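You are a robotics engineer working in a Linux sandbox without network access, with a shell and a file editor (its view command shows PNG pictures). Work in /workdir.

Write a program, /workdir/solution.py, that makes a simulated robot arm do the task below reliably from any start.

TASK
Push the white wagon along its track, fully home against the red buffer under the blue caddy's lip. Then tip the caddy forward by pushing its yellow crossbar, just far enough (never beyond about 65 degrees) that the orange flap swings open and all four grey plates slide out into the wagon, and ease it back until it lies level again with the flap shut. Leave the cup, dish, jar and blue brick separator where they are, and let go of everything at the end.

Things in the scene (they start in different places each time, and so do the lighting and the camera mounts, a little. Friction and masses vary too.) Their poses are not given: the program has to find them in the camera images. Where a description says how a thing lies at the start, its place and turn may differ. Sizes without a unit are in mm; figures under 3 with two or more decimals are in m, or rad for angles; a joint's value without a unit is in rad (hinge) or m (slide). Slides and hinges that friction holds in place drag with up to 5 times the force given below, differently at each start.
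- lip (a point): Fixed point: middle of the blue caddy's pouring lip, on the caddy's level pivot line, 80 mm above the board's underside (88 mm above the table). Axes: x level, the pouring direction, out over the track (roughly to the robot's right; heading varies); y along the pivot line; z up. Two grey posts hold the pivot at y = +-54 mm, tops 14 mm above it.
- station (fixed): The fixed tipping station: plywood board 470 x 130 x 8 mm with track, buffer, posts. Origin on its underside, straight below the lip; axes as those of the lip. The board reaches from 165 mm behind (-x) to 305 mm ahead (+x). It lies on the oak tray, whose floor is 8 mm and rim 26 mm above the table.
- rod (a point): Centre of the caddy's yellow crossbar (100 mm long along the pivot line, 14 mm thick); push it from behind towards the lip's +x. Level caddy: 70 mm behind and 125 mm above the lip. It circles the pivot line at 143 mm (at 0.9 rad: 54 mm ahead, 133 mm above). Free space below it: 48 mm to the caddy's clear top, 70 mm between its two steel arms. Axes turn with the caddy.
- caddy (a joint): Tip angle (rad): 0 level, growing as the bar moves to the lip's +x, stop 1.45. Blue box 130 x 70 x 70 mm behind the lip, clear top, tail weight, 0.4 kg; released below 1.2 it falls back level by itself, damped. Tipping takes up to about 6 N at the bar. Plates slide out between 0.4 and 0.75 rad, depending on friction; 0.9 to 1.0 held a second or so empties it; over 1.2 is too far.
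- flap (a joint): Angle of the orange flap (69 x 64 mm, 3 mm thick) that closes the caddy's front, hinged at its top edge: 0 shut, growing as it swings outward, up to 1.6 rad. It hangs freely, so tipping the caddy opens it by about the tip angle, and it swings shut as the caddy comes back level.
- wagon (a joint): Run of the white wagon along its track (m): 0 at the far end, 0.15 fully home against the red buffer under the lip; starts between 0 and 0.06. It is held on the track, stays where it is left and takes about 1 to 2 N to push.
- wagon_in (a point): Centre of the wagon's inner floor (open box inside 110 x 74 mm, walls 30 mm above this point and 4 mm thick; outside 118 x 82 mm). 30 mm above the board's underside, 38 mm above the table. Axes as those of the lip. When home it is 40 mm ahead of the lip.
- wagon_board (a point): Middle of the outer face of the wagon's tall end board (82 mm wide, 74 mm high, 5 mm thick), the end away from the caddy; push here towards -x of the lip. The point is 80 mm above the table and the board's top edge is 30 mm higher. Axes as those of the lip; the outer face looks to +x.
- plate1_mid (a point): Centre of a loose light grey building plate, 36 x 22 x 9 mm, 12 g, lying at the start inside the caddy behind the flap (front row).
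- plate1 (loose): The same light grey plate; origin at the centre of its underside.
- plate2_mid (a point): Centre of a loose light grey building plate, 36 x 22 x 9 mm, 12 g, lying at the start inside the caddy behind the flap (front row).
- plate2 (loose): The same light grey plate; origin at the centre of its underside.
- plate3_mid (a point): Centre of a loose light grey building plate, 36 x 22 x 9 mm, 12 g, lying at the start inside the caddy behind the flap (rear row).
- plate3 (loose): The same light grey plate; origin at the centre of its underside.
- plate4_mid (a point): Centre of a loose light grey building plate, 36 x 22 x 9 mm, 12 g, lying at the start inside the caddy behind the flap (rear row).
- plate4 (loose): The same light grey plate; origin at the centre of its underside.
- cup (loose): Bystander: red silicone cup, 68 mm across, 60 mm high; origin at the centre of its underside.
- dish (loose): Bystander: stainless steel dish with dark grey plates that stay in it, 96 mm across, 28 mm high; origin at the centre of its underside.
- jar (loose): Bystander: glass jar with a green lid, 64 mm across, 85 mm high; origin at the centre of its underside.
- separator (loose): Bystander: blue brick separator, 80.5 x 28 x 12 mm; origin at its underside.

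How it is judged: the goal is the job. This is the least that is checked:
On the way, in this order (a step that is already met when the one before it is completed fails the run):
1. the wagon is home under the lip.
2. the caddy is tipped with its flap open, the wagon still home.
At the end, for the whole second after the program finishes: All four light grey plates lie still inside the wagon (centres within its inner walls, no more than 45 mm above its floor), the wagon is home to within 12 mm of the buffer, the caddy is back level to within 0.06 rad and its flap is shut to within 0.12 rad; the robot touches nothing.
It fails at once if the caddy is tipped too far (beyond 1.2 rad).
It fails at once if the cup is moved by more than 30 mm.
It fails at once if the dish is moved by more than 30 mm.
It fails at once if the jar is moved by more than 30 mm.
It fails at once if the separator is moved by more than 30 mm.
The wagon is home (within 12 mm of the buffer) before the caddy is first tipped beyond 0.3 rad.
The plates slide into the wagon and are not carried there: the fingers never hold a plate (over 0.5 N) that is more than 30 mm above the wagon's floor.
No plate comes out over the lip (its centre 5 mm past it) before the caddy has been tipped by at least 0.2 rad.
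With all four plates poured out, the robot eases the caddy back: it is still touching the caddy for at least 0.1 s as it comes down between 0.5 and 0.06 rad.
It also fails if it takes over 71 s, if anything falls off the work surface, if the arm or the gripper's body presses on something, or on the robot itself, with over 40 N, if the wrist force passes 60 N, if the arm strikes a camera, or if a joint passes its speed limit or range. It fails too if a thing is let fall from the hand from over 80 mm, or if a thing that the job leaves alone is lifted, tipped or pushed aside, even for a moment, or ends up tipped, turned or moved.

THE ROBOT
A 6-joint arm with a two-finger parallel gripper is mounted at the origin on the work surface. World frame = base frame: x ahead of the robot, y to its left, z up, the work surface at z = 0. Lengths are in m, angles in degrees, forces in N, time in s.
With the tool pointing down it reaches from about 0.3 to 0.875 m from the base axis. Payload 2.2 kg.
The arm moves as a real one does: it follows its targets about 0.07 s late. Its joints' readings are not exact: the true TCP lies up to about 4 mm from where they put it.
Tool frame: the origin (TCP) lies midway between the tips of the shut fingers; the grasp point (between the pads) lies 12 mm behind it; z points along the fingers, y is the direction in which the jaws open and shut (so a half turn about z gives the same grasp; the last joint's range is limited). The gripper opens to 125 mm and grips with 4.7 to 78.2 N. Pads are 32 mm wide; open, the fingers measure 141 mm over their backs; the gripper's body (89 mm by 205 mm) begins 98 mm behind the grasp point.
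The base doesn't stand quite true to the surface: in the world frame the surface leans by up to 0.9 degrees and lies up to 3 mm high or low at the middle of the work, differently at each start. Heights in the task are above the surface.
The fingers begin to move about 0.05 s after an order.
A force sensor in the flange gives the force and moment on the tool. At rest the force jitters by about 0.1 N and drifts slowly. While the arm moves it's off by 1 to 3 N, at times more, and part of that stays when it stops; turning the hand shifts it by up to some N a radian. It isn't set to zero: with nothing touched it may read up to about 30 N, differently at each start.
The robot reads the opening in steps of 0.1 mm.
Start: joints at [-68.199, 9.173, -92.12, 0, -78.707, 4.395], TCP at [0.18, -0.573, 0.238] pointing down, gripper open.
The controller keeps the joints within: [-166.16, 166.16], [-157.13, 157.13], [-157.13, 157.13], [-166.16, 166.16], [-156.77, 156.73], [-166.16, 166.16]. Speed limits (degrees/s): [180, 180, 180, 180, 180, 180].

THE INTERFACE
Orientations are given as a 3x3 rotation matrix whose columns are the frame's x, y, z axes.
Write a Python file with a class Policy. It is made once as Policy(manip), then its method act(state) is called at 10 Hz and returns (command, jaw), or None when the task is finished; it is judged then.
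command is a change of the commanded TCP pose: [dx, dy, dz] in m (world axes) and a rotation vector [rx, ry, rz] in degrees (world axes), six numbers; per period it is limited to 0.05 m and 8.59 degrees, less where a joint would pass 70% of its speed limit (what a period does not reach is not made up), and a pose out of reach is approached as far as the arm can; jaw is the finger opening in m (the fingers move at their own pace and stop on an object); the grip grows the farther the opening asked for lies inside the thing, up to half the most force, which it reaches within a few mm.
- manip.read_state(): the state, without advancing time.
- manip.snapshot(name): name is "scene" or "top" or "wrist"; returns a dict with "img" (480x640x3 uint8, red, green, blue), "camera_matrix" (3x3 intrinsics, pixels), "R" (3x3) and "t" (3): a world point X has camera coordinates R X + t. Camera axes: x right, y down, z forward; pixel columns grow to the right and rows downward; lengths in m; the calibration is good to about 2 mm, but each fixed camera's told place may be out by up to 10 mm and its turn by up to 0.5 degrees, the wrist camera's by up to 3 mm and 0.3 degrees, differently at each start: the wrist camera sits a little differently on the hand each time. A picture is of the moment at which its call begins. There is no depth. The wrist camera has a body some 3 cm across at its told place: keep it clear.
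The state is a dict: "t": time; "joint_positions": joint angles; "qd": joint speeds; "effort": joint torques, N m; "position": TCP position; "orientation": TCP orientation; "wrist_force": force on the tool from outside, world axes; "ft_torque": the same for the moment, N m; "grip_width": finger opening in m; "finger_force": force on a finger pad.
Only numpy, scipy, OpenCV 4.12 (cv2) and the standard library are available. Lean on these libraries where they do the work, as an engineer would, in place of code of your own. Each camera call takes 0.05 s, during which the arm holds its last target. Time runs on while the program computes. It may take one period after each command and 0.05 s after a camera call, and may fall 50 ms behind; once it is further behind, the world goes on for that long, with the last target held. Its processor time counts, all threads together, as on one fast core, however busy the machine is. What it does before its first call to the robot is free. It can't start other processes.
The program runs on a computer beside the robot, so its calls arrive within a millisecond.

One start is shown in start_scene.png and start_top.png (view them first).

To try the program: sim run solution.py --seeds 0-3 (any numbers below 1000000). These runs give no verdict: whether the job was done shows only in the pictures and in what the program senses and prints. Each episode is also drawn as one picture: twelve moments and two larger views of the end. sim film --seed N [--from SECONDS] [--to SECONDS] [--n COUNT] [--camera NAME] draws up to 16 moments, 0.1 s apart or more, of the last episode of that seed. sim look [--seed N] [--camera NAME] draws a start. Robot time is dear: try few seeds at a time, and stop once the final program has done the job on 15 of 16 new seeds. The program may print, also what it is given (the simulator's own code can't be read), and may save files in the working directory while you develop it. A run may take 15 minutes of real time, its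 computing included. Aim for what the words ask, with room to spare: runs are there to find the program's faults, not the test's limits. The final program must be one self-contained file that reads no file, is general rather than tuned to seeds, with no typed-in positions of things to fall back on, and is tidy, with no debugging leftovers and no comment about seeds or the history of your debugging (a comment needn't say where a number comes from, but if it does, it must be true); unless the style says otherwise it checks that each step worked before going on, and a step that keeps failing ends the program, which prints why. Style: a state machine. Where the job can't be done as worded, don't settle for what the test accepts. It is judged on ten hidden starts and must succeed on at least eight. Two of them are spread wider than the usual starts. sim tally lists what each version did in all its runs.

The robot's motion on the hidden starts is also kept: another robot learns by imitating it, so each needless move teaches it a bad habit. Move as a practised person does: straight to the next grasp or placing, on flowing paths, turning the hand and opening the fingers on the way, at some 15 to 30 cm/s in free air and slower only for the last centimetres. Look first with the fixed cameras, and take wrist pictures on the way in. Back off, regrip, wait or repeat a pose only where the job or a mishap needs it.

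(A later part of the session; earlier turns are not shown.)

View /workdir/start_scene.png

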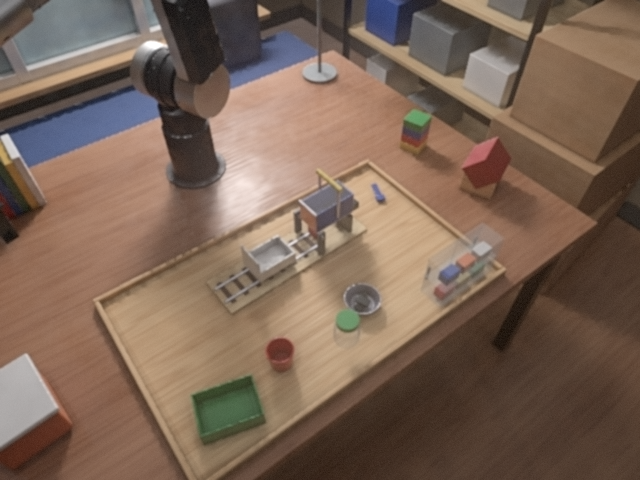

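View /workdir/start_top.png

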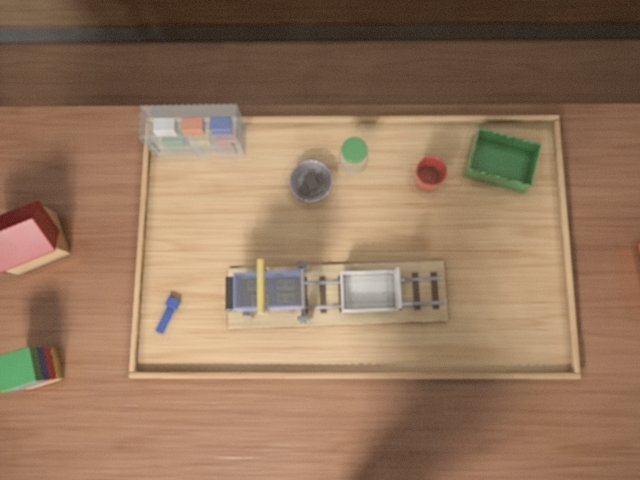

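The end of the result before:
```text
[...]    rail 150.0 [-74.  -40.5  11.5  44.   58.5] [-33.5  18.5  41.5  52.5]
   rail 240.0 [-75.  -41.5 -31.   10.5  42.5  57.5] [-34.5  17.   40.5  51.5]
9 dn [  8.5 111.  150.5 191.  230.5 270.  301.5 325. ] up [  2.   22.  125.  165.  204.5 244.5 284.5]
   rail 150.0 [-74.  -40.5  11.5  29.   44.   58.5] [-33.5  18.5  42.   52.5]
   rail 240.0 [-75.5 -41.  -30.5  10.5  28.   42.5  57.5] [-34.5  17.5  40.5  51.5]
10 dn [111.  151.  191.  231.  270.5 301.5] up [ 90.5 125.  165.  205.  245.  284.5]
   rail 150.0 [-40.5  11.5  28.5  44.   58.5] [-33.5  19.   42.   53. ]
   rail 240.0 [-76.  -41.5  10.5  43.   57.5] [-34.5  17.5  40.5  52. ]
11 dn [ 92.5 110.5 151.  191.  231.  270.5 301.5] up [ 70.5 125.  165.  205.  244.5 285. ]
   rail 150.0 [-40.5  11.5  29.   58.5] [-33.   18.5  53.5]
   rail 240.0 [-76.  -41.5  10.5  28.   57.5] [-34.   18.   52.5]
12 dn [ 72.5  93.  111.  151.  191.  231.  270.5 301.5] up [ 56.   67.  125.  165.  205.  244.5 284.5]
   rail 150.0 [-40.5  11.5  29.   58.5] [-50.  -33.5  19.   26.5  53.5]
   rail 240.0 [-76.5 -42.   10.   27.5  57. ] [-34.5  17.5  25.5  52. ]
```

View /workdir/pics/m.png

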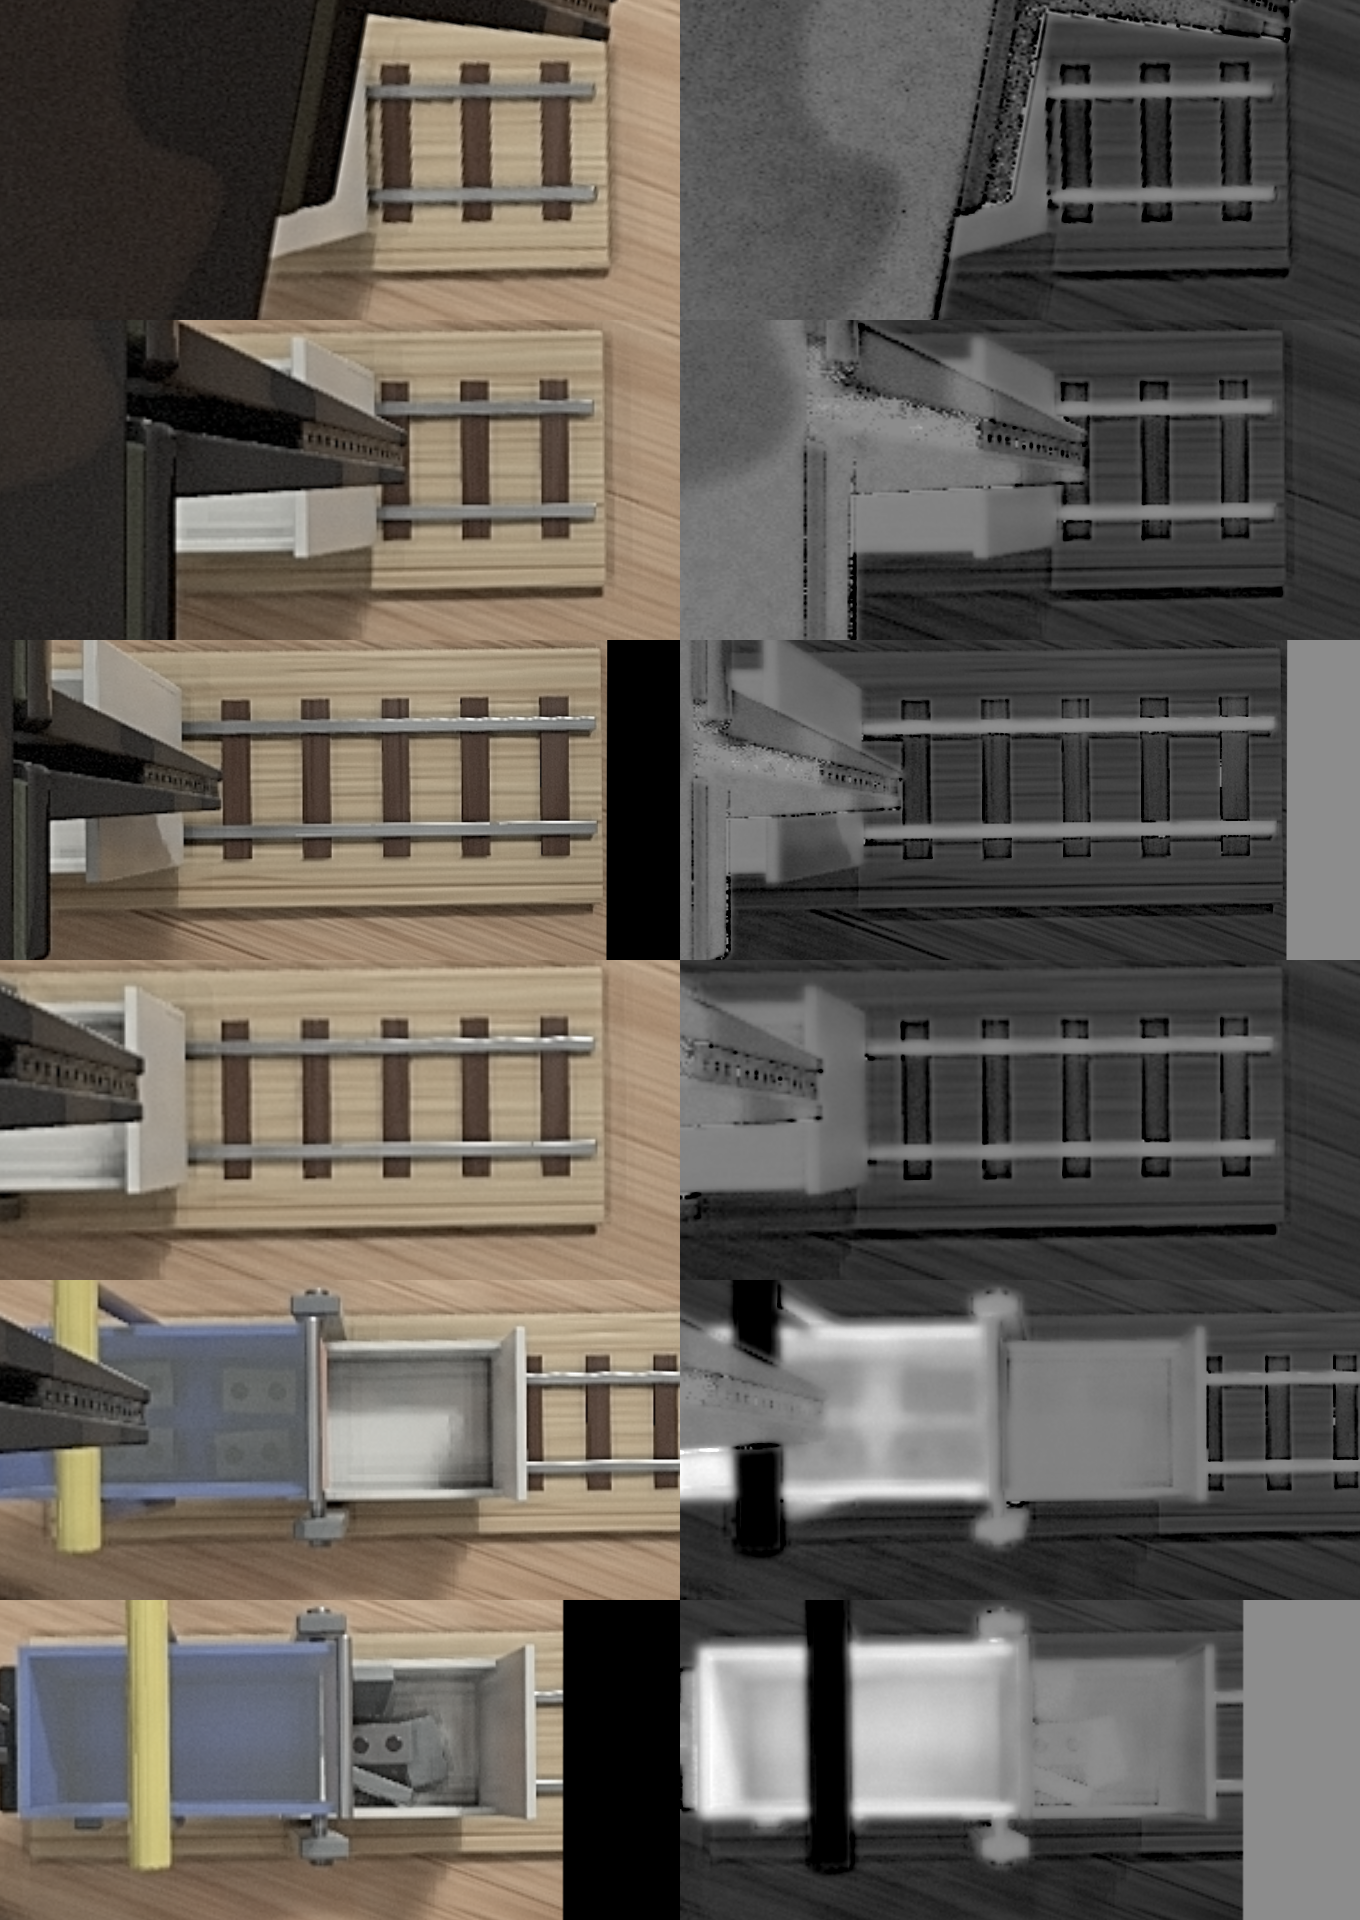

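```bash
cd /workdir; cat > solution.py <<'E'
"""Push the wagon home, tip the caddy until its plates have slid out, and ease it back.

All pushing is done with the edge of the shut fingers, the hand pointing down. Places are
in metres in the lip frame (x along the track, y along the pivot line, z up) unless said otherwise.

    look -> reach -> push -> seat -> cross -> tip -> hold -> ease -> withdraw -> inspect

A mishap leads to back_off -> survey, or from inspect to cross, a limited number of times.
"""
from collections import Counter, namedtuple

import cv2
import numpy as np
from scipy.interpolate import BSpline
from scipy.spatial.transform import Rotation

# The station.
LIP_HEIGHT = 0.088
ROD_X, ROD_Z, ROD_RADIUS, ROD_LENGTH = -0.070, 0.125, 0.007, 0.100
BOARD_HOME_X, WAGON_TRAVEL = 0.100, 0.150   # outer face of the wagon's end board
LAST_SLEEPER_X, SLEEPER_Z = 0.280, -0.069
RAIL_END_X, RAIL_Y, RAIL_Z = 0.300, 0.026, -0.065

# The hand, and where it works.
FINGER_HALF_WIDTH = 0.015
PUSH_Z = -0.008                             # fingertips on the end board
ROD_OVERLAP = 0.018                         # fingertips below the rod's axis
CLEAR_Z = 0.170                             # fingertips above the whole station
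HOME_X = BOARD_HOME_X + FINGER_HALF_WIDTH   # TCP with the wagon on the buffer
TIP_ANGLES = (0.95, 1.03)                   # rad: first pour, repeated pours
FREE_ANGLE = -0.06                          # rad: point of the arc just short of the level rod
HOLD_TIME = 1.0
# Outline of the gripper's body and shut fingers in the wrist picture, with a margin.
HAND_OUTLINE = np.array([(0, 480), (0, 358), (215, 358), (222, 340), (305, 340), (314, 250),
                         (360, 250), (398, 340), (495, 340), (502, 358), (640, 358), (640, 480)])

# Motion.
PERIOD = 0.1
ACCELERATION = 0.6
FREE_SPEED, PUSH_SPEED, TIP_SPEED, EASE_SPEED = 0.28, 0.13, 0.10, 0.07
TOUCH_SPEED, SEAT_SPEED = 0.06, 0.02
BUMP_FORCE, SEAT_FORCE = 22.0, 4.5          # N
MAX_RETRIES = 2


class Frame(namedtuple("Frame", "origin heading")):
    """An estimate of the lip frame in the world."""

    @property
    def axes(self):
        c, s = np.cos(self.heading), np.sin(self.heading)
        return np.array([[c, -s, 0.0], [s, c, 0.0], [0.0, 0.0, 1.0]])

    def to_world(self, point):
        return self.origin + self.axes @ point

    def to_local(self, point):
        return (point - self.origin) @ self.axes

    def shifted(self, dx, dy):
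        return Frame(self.to_world([dx, dy, 0.0]), self.heading)


def rod_at(angle):
    """Centre of the rod with the caddy tipped by `angle`."""
    return Rotation.from_euler("y", angle).apply([ROD_X, 0.0, ROD_Z])


def tcp_at(angle):
    """Where the TCP is when the fingers hold the caddy at `angle`."""
    return rod_at(angle) - [ROD_RADIUS + FINGER_HALF_WIDTH, 0.0, ROD_OVERLAP]


# ------------------------------------------------------------------------------------ vision

# A level edge across `axis` (0: x, 1: y); `channel` rises over it towards the side `sign`.
Edge = namedtuple("Edge", "channel centre axis sign length")
Match = namedtuple("Match", "score dx dy")


class View:
    """A picture as log-colour channels, whose contrasts depend little on the lighting."""

    def __init__(self, manip, camera):
        shot = manip.snapshot(camera)
        self.K, self.R, self.t = shot["camera_matrix"], shot["R"], shot["t"]
        self.eye = -self.R.T @ self.t
        red, green, blue = cv2.split(shot["img"].astype(np.float32) + 8.0)
        valid = np.ones_like(red)
        if camera == "wrist":
            cv2.fillPoly(valid, [HAND_OUTLINE], 0.0)
        channels = {"blue": np.log(2 * blue / (red + green)), "red": np.log(red / green),
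                    "light": np.log(green)}
        self.layers = {name: cv2.merge([image * valid, valid]) for name, image in channels.items()}

    def means(self, channel, frame, centre, size, steps, cell):
        """Mean of a channel over a level rectangle, for each shift of it by up to `steps`
        (x, y) cells. Rows run along y; NaN where the rectangle is mostly out of sight."""
        half = np.round((np.asarray(size) / cell - 1) / 2).astype(int)
        extent = half + steps
        corner = frame.to_world(np.asarray(centre) - np.append(extent * cell, 0.0))
        to_pixel = self.K @ np.column_stack([self.R @ frame.axes[:, :2] * cell,
                                             self.R @ corner + self.t])
        plane = cv2.warpPerspective(self.layers[channel], to_pixel, tuple(2 * extent + 1),
                                    flags=cv2.INTER_LINEAR | cv2.WARP_INVERSE_MAP)
        plane = cv2.blur(plane, tuple(2 * half + 1))
        plane = plane[half[1]:plane.shape[0] - half[1], half[0]:plane.shape[1] - half[0]]
        return plane[..., 0] / np.where(plane[..., 1] > 0.35, plane[..., 1], np.nan)

    def match(self, frame, edges, reach, band=0.005, cell=0.001):
        """The shift of `frame`, within `reach` (x, y), at which the edges stand out most.
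        An edge's contrast is taken between strips `band` wide on its two sides."""
        steps = np.round(np.asarray(reach) / cell).astype(int)
        gap = max(1, round(band / cell / 2))
        total = 0.0
        for edge in edges:
            across = np.eye(2, dtype=int)[edge.axis]
            size = np.where(across, band, edge.length)
            strips = self.means(edge.channel, frame, edge.centre, size, steps + gap * across, cell)
            rise = (strips[2 * gap:] - strips[:-2 * gap] if edge.axis
                    else strips[:, 2 * gap:] - strips[:, :-2 * gap])
            total = total + np.tanh(np.nan_to_num(edge.sign * rise) / 0.5)
        row, column = np.unravel_index(np.argmax(total), total.shape)
        return Match(total[row, column] / len(edges),
                     (column - steps[0]) * cell, (row - steps[1]) * cell)


def stripe(channel, contrast, centre, axis, width, length):
    """Both edges of a stripe that is higher (contrast 1) or lower (-1) in `channel`."""
    offset = np.eye(3)[axis] * width / 2
    return [Edge(channel, np.add(centre, side * offset), axis, -side * contrast, length)
            for side in (-1, 1)]


def wall_outline(eye, x, y, axis, side, z_range, length):
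    """The outline that a blue or white wall, facing `side`, makes against the wood:
    its foot if the camera sees the wall's face, otherwise its top."""
    facing = side * (eye[axis] - (x, y)[axis]) > 0
    return Edge("blue", (x, y, z_range[0] if facing else z_range[1]), axis, -side, length)


def rod_edges(angle=0.0):
    centre = rod_at(angle)
    return (stripe("blue", -1, centre, 0, 2 * ROD_RADIUS, 0.09)
            + stripe("blue", -1, centre, 1, ROD_LENGTH, 0.01))


def station_edges(eye):
    """The rod, the caddy's sides and the stretch of the wagon's sides common to all starts."""
    edges = rod_edges()[:2]
    for side in (-1, 1):
        edges.append(wall_outline(eye, -0.065, side * 0.036, 1, side, (0.0, 0.070), 0.11))
        edges.append(wall_outline(eye, 0.160, side * 0.041, 1, side, (-0.054, -0.020), 0.07))
    return edges


def track_end_edges():
    edges = stripe("light", -1, (LAST_SLEEPER_X, 0.0, SLEEPER_Z), 0, 0.014, 0.076)
    for y in (-RAIL_Y, RAIL_Y):
        edges += stripe("blue", 1, (RAIL_END_X - 0.022, y, RAIL_Z), 1, 0.006, 0.04)
        edges.append(Edge("blue", (RAIL_END_X, y, RAIL_Z), 0, -1, 0.005))
    return edges


def find_station(view):
    """Search the arm's reach for the station, then refine the best place. None if it isn't seen."""
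    def best(frames, reach, band, cell):
        found = [(view.match(f, station_edges(f.to_local(view.eye)), reach, band, cell), f)
                 for f in frames]
        match, frame = max(found, key=lambda pair: pair[0].score)
        return match.score, frame.shifted(match.dx, match.dy)

    middle_of_reach = np.array([0.59, 0.0, LIP_HEIGHT])
    headings = np.radians(np.arange(-142, -37, 4))
    _, rough = best([Frame(middle_of_reach, h) for h in headings], (0.36, 0.32), 0.015, 0.005)
    turns = np.radians(np.arange(-4, 4.1, 0.5))
    score, frame = best([Frame(rough.origin, rough.heading + turn) for turn in turns],
                        (0.010, 0.012), 0.007, 0.001)
    return frame if score > 0.2 else None


def find_end_board(view, frame, x, reach):
    """x of the outer face of the wagon's end board, within `reach` of `x`. None if not seen."""
    edge = wall_outline(frame.to_local(view.eye), x, 0.0, 0, 1, (-0.052, 0.022), 0.076)
    match = view.match(frame, [edge], (reach, 0.0), band=0.007)
    return x + match.dx if match.score > 0.1 else None


def find_wagon(view, frame):
    """x of the end board anywhere on the track. None if it isn't seen."""
    return find_end_board(view, frame, BOARD_HOME_X + WAGON_TRAVEL / 2, WAGON_TRAVEL / 2 + 0.012)


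def find_track(view, frame):
    """`frame` corrected by the end of the track. None if that isn't seen."""
    match = view.match(frame, track_end_edges(), (0.028, 0.028))
    return frame.shifted(match.dx, match.dy) if match.score > 0.25 else None


def find_rod(view, frame, angle=0.0):
    """The rod's offset from its place at `angle`. None if it isn't near there."""
    match = view.match(frame, rod_edges(angle), (0.02, 0.02))
    return match if match.score > 0.25 else None


def plate_left_in_caddy(view, frame):
    return False


def flap_ajar(view, frame):
    return False


# ------------------------------------------------------------------------------------ motion

def plan(waypoints, start_speed, end_speed):
    """One point per period along a smooth curve guided by (point, top speed) waypoints."""
    controls = np.array([[*point, speed] for point, speed in waypoints])
    degree = min(2, len(controls) - 1)
    knots = np.pad(np.linspace(0, 1, len(controls) - degree + 1), degree, mode="edge")
    samples = BSpline(knots, controls, degree)(np.linspace(0, 1, 300))
    points, speed = samples[:, :3], samples[:, 3]

    chords = np.diff(points, axis=0)
    lengths = np.linalg.norm(chords, axis=1) + 1e-9
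    bend = np.linalg.norm(np.diff(chords / lengths[:, None], axis=0), axis=1) / lengths[1:]
    speed[1:-1] = np.minimum(speed[1:-1], np.sqrt(ACCELERATION / (bend + 1e-9)))
    speed[0], speed[-1] = start_speed, end_speed
    gain = 2 * ACCELERATION * np.append(0.0, np.cumsum(lengths))
    speeding_up = np.minimum.accumulate(speed ** 2 - gain) + gain
    slowing_down = np.minimum.accumulate((speed ** 2 + gain)[::-1])[::-1] - gain
    speed = np.sqrt(np.clip(np.minimum(speeding_up, slowing_down), 1e-8, None))

    times = np.append(0.0, np.cumsum(2 * lengths / (speed[1:] + speed[:-1])))
    ticks = np.linspace(0, times[-1], max(1, round(times[-1] / PERIOD)) + 1)[1:]
    return list(np.column_stack([np.interp(ticks, times, column) for column in points.T]))


class Hand:
    """Leads the TCP along paths in the lip frame, blending in corrections of that frame."""

    def __init__(self, state, frame):
        self.position, self.orientation = state["position"], state["orientation"]
        self.frame = frame
        self.point = frame.to_local(self.position)
        self.speed = self.end_speed = 0.0
        self.path = []

    def go(self, waypoints, end_speed=0.0):
        start_speed = self.speed if self.path else self.end_speed
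        self.path = plan([(self.point, waypoints[0][1]), *waypoints], start_speed, end_speed)
        self.end_speed = end_speed

    def halt(self):
        self.path, self.end_speed = [], 0.0

    def command(self, frame):
        """Advance by one period. The hand turns square to the track over the path's length."""
        self.frame = Frame(self.frame.origin + 0.4 * (frame.origin - self.frame.origin), frame.heading)
        turn = np.zeros(3)
        if self.path:
            legs = np.linalg.norm(np.diff([self.point, *self.path], axis=0), axis=1)
            square = frame.axes @ np.diag([1.0, -1.0, -1.0])
            share = legs[0] / max(legs.sum() - 0.08, legs[0], 1e-9)
            turn = share * Rotation.from_matrix(square @ self.orientation.T).as_rotvec()
            self.point, self.speed = self.path.pop(0), legs[0] / PERIOD
        move = self.frame.to_world(self.point) - self.position
        self.position = self.position + move
        self.orientation = Rotation.from_rotvec(turn).as_matrix() @ self.orientation
        return np.append(move, np.degrees(turn))


# ----------------------------------------------------------------------------- state machine

class Policy:
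    """Each state has a method `in_<state>`, run once per period, that returns the next state
    or None to stay. `start_<state>`, where there is one, runs on entry."""

    def __init__(self, manip):
        self.manip = manip
        self.state = "look"
        self.retries = Counter()
        self.reading = None         # the robot's latest state
        self.force_zero = None
        self.hand = None
        self.frame = None           # best estimate of the lip frame
        self.board_x = None         # where the wagon's end board is
        self.tip_angle = TIP_ANGLES[0]
        self.confirmed = False      # the present state has had its wrist picture
        self.least_force = None     # lowest pushing force while seating the wagon
        self.last_x = None
        self.hold_until = None

    def act(self, state):
        self.reading = state
        while self.state not in ("done", "failed"):
            following = getattr(self, "in_" + self.state)()
            if following is None:
                return (self.hand.command(self.frame) if self.hand else np.zeros(6)), 0.0
            self.state, self.confirmed = following, False
            if hasattr(self, "start_" + following):
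                getattr(self, "start_" + following)()
        return None

    def retry(self, reason, state):
        """Go to `state` to mend a mishap, or give up if it keeps happening."""
        self.retries[reason] += 1
        if self.retries[reason] > MAX_RETRIES:
            print(f"Giving up: {reason}.")
            return "failed"
        print(f"Trying again: {reason}.")
        return state

    @property
    def tcp(self):
        return self.frame.to_local(self.reading["position"])

    @property
    def force(self):
        return (self.reading["wrist_force"] - self.force_zero) @ self.frame.axes

    @property
    def bumped(self):
        return np.linalg.norm(self.force) > BUMP_FORCE

    # Find the station and the wagon with a fixed camera.
    def in_look(self):
        for camera in ("top", "scene"):
            view = View(self.manip, camera)
            self.frame = find_station(view)
            self.board_x = find_wagon(view, self.frame) if self.frame else None
            if self.board_x is not None:
                self.force_zero = self.reading["wrist_force"]
                self.hand = Hand(self.reading, self.frame)
                return "reach"
        return self.retry("the station and wagon are not seen", "look")

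    # Swing in and down behind the wagon, correcting the estimate with a wrist picture.
    def start_reach(self):
        x = self.board_x + FINGER_HALF_WIDTH
        self.hand.go([((x + 0.040, 0, 0.110), FREE_SPEED),
                      ((x + 0.032, 0, PUSH_Z), 0.15),
                      ((x + 0.005, 0, PUSH_Z), TOUCH_SPEED)], TOUCH_SPEED)

    def in_reach(self):
        if self.bumped:
            return self.retry("the hand met something on its way to the wagon", "back_off")
        near_track_end = self.tcp[0] < RAIL_END_X + 0.08 and abs(self.tcp[1]) < 0.12
        if near_track_end and not self.confirmed:
            frame = find_track(View(self.manip, "wrist"), self.frame)
            if frame:
                self.frame, self.confirmed = frame, True
            elif self.tcp[2] < 0.06:
                return self.retry("the wrist camera does not see the track", "back_off")
        return None if self.hand.path else "push"

    # Run the wagon to just short of the buffer.
    def start_push(self):
        self.hand.go([((HOME_X + 0.006, 0, PUSH_Z), PUSH_SPEED)], SEAT_SPEED)

    def in_push(self):
        return None if self.hand.path and not self.bumped else "seat"

    # Creep on until the wagon stalls, which must be at the buffer.
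    def start_seat(self):
        self.hand.halt()
        self.hand.go([(self.hand.point - [0.025, 0, 0], SEAT_SPEED)], SEAT_SPEED)
        self.least_force, self.last_x = self.force[0], self.tcp[0]

    def in_seat(self):
        x, force = self.tcp[0], self.force[0]
        stalled = self.last_x - x < 0.0007 and force > self.least_force + SEAT_FORCE
        self.least_force, self.last_x = min(self.least_force, force), x
        if stalled or self.bumped:
            if abs(x - HOME_X) > 0.012:
                return self.retry("the wagon stopped away from the buffer", "back_off")
            self.frame = self.frame.shifted(x - HOME_X, 0.0)
            self.hand.halt()
            return "cross"
        return None if self.hand.path else self.retry("the buffer was not felt", "back_off")

    # Arch over the caddy and drop behind the rod, seeing on the way that the wagon is home.
    def start_cross(self):
        x, _, z = self.hand.point
        lift = [((x + 0.022, 0, z), FREE_SPEED), ((x + 0.014, 0, z + 0.07), FREE_SPEED)]
        over = [((0.010, 0, CLEAR_Z), FREE_SPEED), ((-0.118, 0, CLEAR_Z), FREE_SPEED)]
        drop = [((-0.116, 0, 0.100), 0.12), (tcp_at(FREE_ANGLE), TOUCH_SPEED)]
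        waypoints = (lift if z < ROD_Z else []) + (over if x > ROD_X else []) + drop
        self.hand.go(waypoints, TOUCH_SPEED)
        self.confirmed = x < ROD_X

    def in_cross(self):
        if self.bumped and self.tcp[2] > PUSH_Z + 0.01:
            return self.retry("the hand met something on its way to the rod", "back_off")
        if self.tcp[0] < -0.025 and not self.confirmed:
            view = View(self.manip, "wrist")
            rod = find_rod(view, self.frame)
            if rod is None:
                return self.retry("the wrist camera does not see the rod", "back_off")
            if not self.wagon_home(view, self.frame.shifted(rod.dx, rod.dy)):
                return self.retry("the wagon is not seen at the buffer", "back_off")
            self.frame, self.confirmed = self.frame.shifted(rod.dx / 2, rod.dy), True
        return None if self.hand.path else "tip"

    @staticmethod
    def wagon_home(view, frame):
        x = find_end_board(view, frame, BOARD_HOME_X, 0.02)
        return x is not None and x < BOARD_HOME_X + 0.009

    # Push the rod along its arc.
    def start_tip(self):
        angles = np.linspace(0.0, self.tip_angle, 16)
        self.hand.go([(tcp_at(a), TIP_SPEED if a > 0.05 else TOUCH_SPEED) for a in angles])

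    def in_tip(self):
        if self.bumped:
            return self.retry("the caddy resists tipping", "ease")
        return None if self.hand.path else "hold"

    # Let the plates slide out, and see that the rod is still on the fingers.
    def start_hold(self):
        self.hold_until = self.reading["t"] + HOLD_TIME

    def in_hold(self):
        if self.reading["t"] > self.hold_until - HOLD_TIME / 2 and not self.confirmed:
            if find_rod(View(self.manip, "wrist"), self.frame, self.tip_angle) is None:
                return self.retry("the rod is not on the fingers", "withdraw")
            self.confirmed = True
        return None if self.reading["t"] < self.hold_until else "ease"

    # Retrace the arc slowly enough for the caddy to rest on the fingers all the way down.
    def start_ease(self):
        angles = np.linspace(self.tip_angle, FREE_ANGLE, 18)
        behind = [a for a in angles[:-1] if tcp_at(a)[0] < self.hand.point[0] - 0.002]
        self.hand.halt()
        self.hand.go([(tcp_at(a), EASE_SPEED) for a in [*behind, FREE_ANGLE]], TOUCH_SPEED)

    def in_ease(self):
        return None if self.hand.path else "withdraw"

    # Lift clear, to where the wrist camera sees the caddy and the wagon.
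    def start_withdraw(self):
        self.hand.go([(self.hand.point - [0.014, 0, 0], 0.15),
                      ((self.hand.point[0] - 0.010, 0, CLEAR_Z + 0.01), 0.2),
                      ((-0.105, 0, CLEAR_Z + 0.02), 0.2)])

    def in_withdraw(self):
        return None if self.hand.path else "inspect"

    def in_inspect(self):
        view = View(self.manip, "wrist")
        rod = find_rod(view, self.frame)
        if rod is None or rod.dx > 0.007:
            fault = "the caddy is not back level"
        else:
            frame = self.frame.shifted(rod.dx, rod.dy)
            if not self.wagon_home(view, frame):
                return self.retry("the wagon is not seen at the buffer", "back_off")
            if plate_left_in_caddy(view, frame):
                fault = "a plate is left in the caddy"
            elif flap_ajar(view, frame):
                fault = "the flap is not shut"
            else:
                print("Done: the wagon is home and the caddy is empty and level.")
                return "done"
        self.tip_angle = TIP_ANGLES[1]
        return self.retry(fault, "cross")

    # After a mishap: give way to the contact, rise, and stop above the track.
    def start_back_off(self):
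        away = self.tcp + 0.012 * self.force / max(np.linalg.norm(self.force), SEAT_FORCE)
        self.hand.halt()
        self.hand.go([(away, 0.1), ((*away[:2], CLEAR_Z), 0.2), ((*away[:2], CLEAR_Z + 0.02), 0.2),
                      ((0.16, 0, CLEAR_Z + 0.02), FREE_SPEED)])

    def in_back_off(self):
        return None if self.hand.path else "survey"

    def in_survey(self):
        view = View(self.manip, "wrist")
        frame = find_track(view, self.frame)
        board_x = find_wagon(view, frame) if frame else None
        if board_x is None:
            return self.retry("the track and wagon are not seen", "survey")
        self.frame, self.board_x = frame, board_x
        return "reach"
E
cat > dev/t3.py <<'E'
import sys; sys.path.insert(0,'.')
from solution import *
import solution as S, pickle,glob,time
class M:
    def __init__(s,d): s.d=d
    def snapshot(s,n): return s.d
def V(d,n): return View(M(d),n)
if __name__=='__main__':
  d=pickle.load(open(sorted(glob.glob('data/g*'))[0],'rb'))
  om=View.match; rec=[]
  def m(*a,**k):
    r=om(*a,**k); rec.append(r); return r
  View.match=m
  ims=[]
  for s in range(10,34):
    sh=dict(d['top']); im=cv2.imread(f'looks/top_{s}.png'); sh['img']=im[...,::-1]; rec.clear()
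    t0=time.process_time(); v=V(sh,'top'); f=find_station(v); x=find_wagon(v,f)
    sc=[r.score for r in rec]
    print(s,f.origin.round(3),np.degrees(f.heading).round(1),round(x,3),np.round([max(sc[:27]),np.median(sc[:27]),max(sc[27:-1]),sc[-1]],2),round(time.process_time()-t0,3))
    def pr(P):
        X=(np.array(P)@f.axes.T+f.origin)@sh['R'].T+sh['t']; u=X@sh['camera_matrix'].T; return (u[:,:2]/u[:,2:]*16).astype(np.int32)
    cv2.polylines(im,[pr([[-.07,-.05,.125],[-.07,.05,.125]]),pr([[x-.119,-.041,-.02],[x,-.041,-.02],[x,.041,-.02],[x-.119,.041,-.02]])],True,(0,0,255),1,cv2.LINE_AA,4)
    ims.append(im[130:400,120:520])
  cv2.imwrite('pics/m.png',np.vstack([np.hstack(ims[i:i+4]) for i in range(0,24,4)]))
  for g in sorted(glob.glob('data/g*')):
    d=pickle.load(open(g,'rb'))
    for n in ('top','scene'):
        rec.clear();v=V(d[n],n); f=find_station(v); print(n,f,f and find_wagon(v,f),max(r.score for r in rec[27:44]),rec[-1])
  log,shots,b=pickle.load(open(sorted(glob.glob('data/e*'))[0],'rb'))
  f=find_station(V(shots[0],'top'))
  for i,s in enumerate(shots):
    if s['name']!='wrist': continue
    t0=time.process_time();v=V(s,'wrist'); rec.clear(); ft=find_track(v,f); t0=time.process_time()-t0
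    if i==4: f2=ft
    r=find_rod(v,f); x=find_wagon(v,f2 if i>=4 else f); find_rod(v,f,.9)
    print(i,f.to_local(s['st']['position']).round(3),[np.round(r,3).tolist() for r in rec],x,round(t0,3))
E
python3 dev/t3.py
```

View /workdir/pics/m.png

```text
10 [0.67  0.004 0.088] -106.5 0.209 [0.52 0.22 0.39 0.23] 0.097
11 [0.515 0.044 0.088] -110.5 0.224 [0.54 0.22 0.43 0.23] 0.099
12 [0.525 0.219 0.088] -105.0 0.203 [0.5  0.18 0.42 0.29] 0.098
13 [0.552 0.064 0.088] -100.0 0.201 [0.5  0.21 0.4  0.22] 0.111
14 [0.661 0.113 0.088] -74.5 0.233 [0.57 0.23 0.44 0.26] 0.099
15 [0.59  0.062 0.088] -111.0 0.224 [0.52 0.2  0.4  0.27] 0.095
16 [0.553 0.104 0.088] -103.5 0.245 [0.55 0.21 0.43 0.29] 0.093
17 [ 0.659 -0.056  0.088] -96.5 0.229 [0.43 0.19 0.35 0.15] 0.103
18 [0.615 0.121 0.088] -109.5 0.204 [0.52 0.23 0.42 0.25] 0.094
19 [0.585 0.13  0.088] -109.5 0.241 [0.5  0.19 0.38 0.22] 0.105
20 [ 0.557 -0.039  0.088] -89.0 0.203 [0.46 0.22 0.38 0.23] 0.098
21 [0.578 0.049 0.088] -107.5 0.221 [0.5  0.19 0.39 0.26] 0.101
22 [ 0.641 -0.009  0.088] -83.0 0.193 [0.51 0.21 0.39 0.2 ] 0.095
23 [0.561 0.198 0.088] -108.5 0.198 [0.51 0.23 0.41 0.18] 0.082
24 [ 0.573 -0.034  0.088] -91.5 0.233 [0.46 0.19 0.39 0.22] 0.098
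25 [ 0.536 -0.093  0.088] -94.5 0.193 [0.47 0.15 0.38 0.22] 0.099
26 [0.57  0.105 0.088] -82.0 0.197 [0.5  0.22 0.38 0.22] 0.098
27 [0.62  0.11  0.088] -99.0 0.197 [0.51 0.22 0.4  0.19] 0.102
28 [0.587 0.12  0.088] -111.5 0.193 [0.47 0.19 0.38 0.24] 0.098
29 [0.606 0.155 0.088] -99.0 0.219 [0.54 0.21 0.41 0.19] 0.099
30 [0.494 0.039 0.088] -87.0 0.194 [0.52 0.16 0.41 0.27] 0.11
31 [ 0.463 -0.04   0.088] -85.0 0.239 [0.47 0.2  0.41 0.29] 0.101
32 [0.536 0.179 0.088] -96.5 0.234 [0.53 0.19 0.42 0.25] 0.102
33 [0.622 0.056 0.088] -102.0 0.214 [0.5  0.22 0.39 0.21] 0.111
top Frame(origin=array([ 0.59830272, -0.04448789,  0.088     ]), heading=np.float64(-1.9373154697137058)) 0.19699999999999998 0.43716022 Match(score=np.float32(0.21728897), dx=np.float64(0.022), dy=np.float64(0.0))
scene Frame(origin=array([ 0.57818897, -0.03400401,  0.088     ]), heading=np.float64(-1.9460421159736776)) 0.204 0.20335646 Match(score=np.float32(0.1835457), dx=np.float64(0.029), dy=np.float64(0.0))
top Frame(origin=array([0.50921068, 0.17810976, 0.088     ]), heading=np.float64(-1.239183768915974)) 0.21999999999999997 0.39754283 Match(score=np.float32(0.24812862), dx=np.float64(0.045), dy=np.float64(0.0))
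scene Frame(origin=array([0.52222451, 0.1604941 , 0.088     ]), heading=np.float64(-1.2479104151759457)) 0.16899999999999998 0.22882366 Match(score=np.float32(0.12682004), dx=np.float64(-0.006), dy=np.float64(0.0))
2 [ 0.613 -0.187  0.146] [[0.397, -0.002, -0.005], [0.0, -0.02, -0.02], [0.187, 0.072, 0.0], [0.0, -0.02, -0.02]] 0.247 0.008
3 [ 0.494 -0.127  0.126] [[0.414, -0.001, -0.007], [0.0, -0.02, -0.02], [0.185, 0.07, 0.0], [0.0, -0.02, -0.02]] 0.245 0.004
4 [ 0.343 -0.055  0.1  ] [[0.39, -0.001, -0.009], [0.0, -0.02, -0.02], [0.187, 0.065, 0.0], [0.0, -0.02, -0.02]] 0.24 0.009
5 [ 0.246 -0.007  0.082] [[0.396, -0.002, -0.01], [0.0, -0.02, -0.02], [0.171, 0.061, 0.0], [0.0, -0.02, -0.02]] 0.236 0.006
6 [ 0.236 -0.001  0.081] [[0.393, -0.002, -0.01], [0.0, -0.02, -0.02], [0.146, 0.061, 0.0], [0.0, -0.02, -0.02]] 0.236 0.003
7 [ 0.235 -0.    -0.008] [[0.42, -0.001, -0.01], [0.0, -0.02, -0.02], [0.094, 0.062, 0.0], [0.0, -0.02, -0.02]] None 0.003
8 [ 0.116 -0.    -0.007] [[0.443, -0.002, -0.012], [0.0, -0.02, -0.02], [0.128, 0.055, 0.0], [0.0, -0.02, -0.02]] 0.22999999999999998 0.004
9 [ 0.13  -0.001  0.015] [[0.423, -0.002, -0.012], [0.0, -0.02, -0.02], [0.097, -0.019, 0.0], [0.0, -0.02, -0.02]] None 0.007
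10 [ 0.13  -0.001  0.094] [[0.406, -0.001, -0.012], [0.0, -0.02, -0.02], [0.148, -0.058, 0.0], [0.0, -0.02, -0.02]] 0.11699999999999999 0.004
11 [ 0.13  -0.     0.163] [[0.389, -0.001, -0.012], [0.0, -0.02, -0.02], [0.184, -0.02, 0.0], [0.037, 0.02, -0.02]] 0.155 0.006
12 [ 0.119 -0.     0.17 ] [[0.398, -0.001, -0.012], [0.0, -0.02, -0.02], [0.201, -0.059, 0.0], [0.069, 0.005, -0.018]] 0.11599999999999999 0.005
13 [ 0.047 -0.     0.17 ] [[0.406, -0.001, -0.013], [0.0, -0.02, -0.02], [0.253, -0.072, 0.0], [0.081, -0.018, -0.019]] 0.10299999999999998 0.005
14 [-0.046 -0.     0.17 ] [[0.0, -0.028, -0.028], [0.207, 0.003, -0.007], [0.372, -0.074, 0.0], [0.034, 0.013, -0.011]] 0.10099999999999999 0.004
15 [-0.107 -0.     0.17 ] [[0.0, -0.028, -0.028], [0.327, 0.001, -0.01], [0.234, -0.072, 0.0], [0.064, 0.013, -0.012]] 0.10299999999999998 0.008
16 [-0.113 -0.     0.107] [[0.0, -0.028, -0.028], [0.341, 0.001, -0.011], [0.0, -0.087, 0.0], [0.017, -0.015, 0.006]] None 0.005
17 [-0.09  -0.     0.107] [[0.0, -0.028, -0.028], [0.307, 0.0, -0.011], [0.242, -0.073, 0.0], [0.03, 0.011, -0.02]] 0.102 0.007
18 [-0.074 -0.     0.116] [[0.0, -0.028, -0.028], [0.295, 0.014, -0.006], [0.233, -0.073, 0.0], [0.057, 0.018, 0.014]] 0.102 0.005
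19 [-0.053  0.     0.122] [[0.0, -0.028, -0.028], [0.094, -0.018, 0.006], [0.296, -0.074, 0.0], [0.041, 0.016, 0.01]] 0.10099999999999999 0.008
20 [-0.031 -0.     0.125] [[0.0, -0.028, -0.028], [0.085, -0.005, 0.01], [0.31, -0.073, 0.0], [0.039, -0.02, 0.002]] 0.102 0.006
21 [-0.01  -0.001  0.125] [[0.0, -0.028, -0.028], [0.024, 0.016, 0.014], [0.317, -0.073, 0.0], [0.044, 0.001, -0.02]] 0.102 0.008
22 [ 0.011 -0.001  0.122] [[0.174, -0.022, -0.013], [0.0, -0.02, -0.02], [0.287, -0.073, 0.0], [0.083, -0.02, -0.007]] 0.102 0.005
23 [ 0.032 -0.     0.115] [[0.156, -0.017, -0.013], [0.0, -0.02, -0.02], [0.27, -0.073, 0.0], [0.328, -0.002, -0.008]] 0.102 0.007
24 [ 0.034 -0.     0.115] [[0.172, -0.003, -0.013], [0.0, -0.02, -0.02], [0.268, -0.073, 0.0], [0.335, 0.0, -0.01]] 0.102 0.005
27 [-0.113  0.     0.18 ] [[0.0, -0.028, -0.028], [0.349, 0.001, -0.01], [0.231, -0.072, 0.0], [0.067, 0.013, -0.012]] 0.10299999999999998 0.007
```

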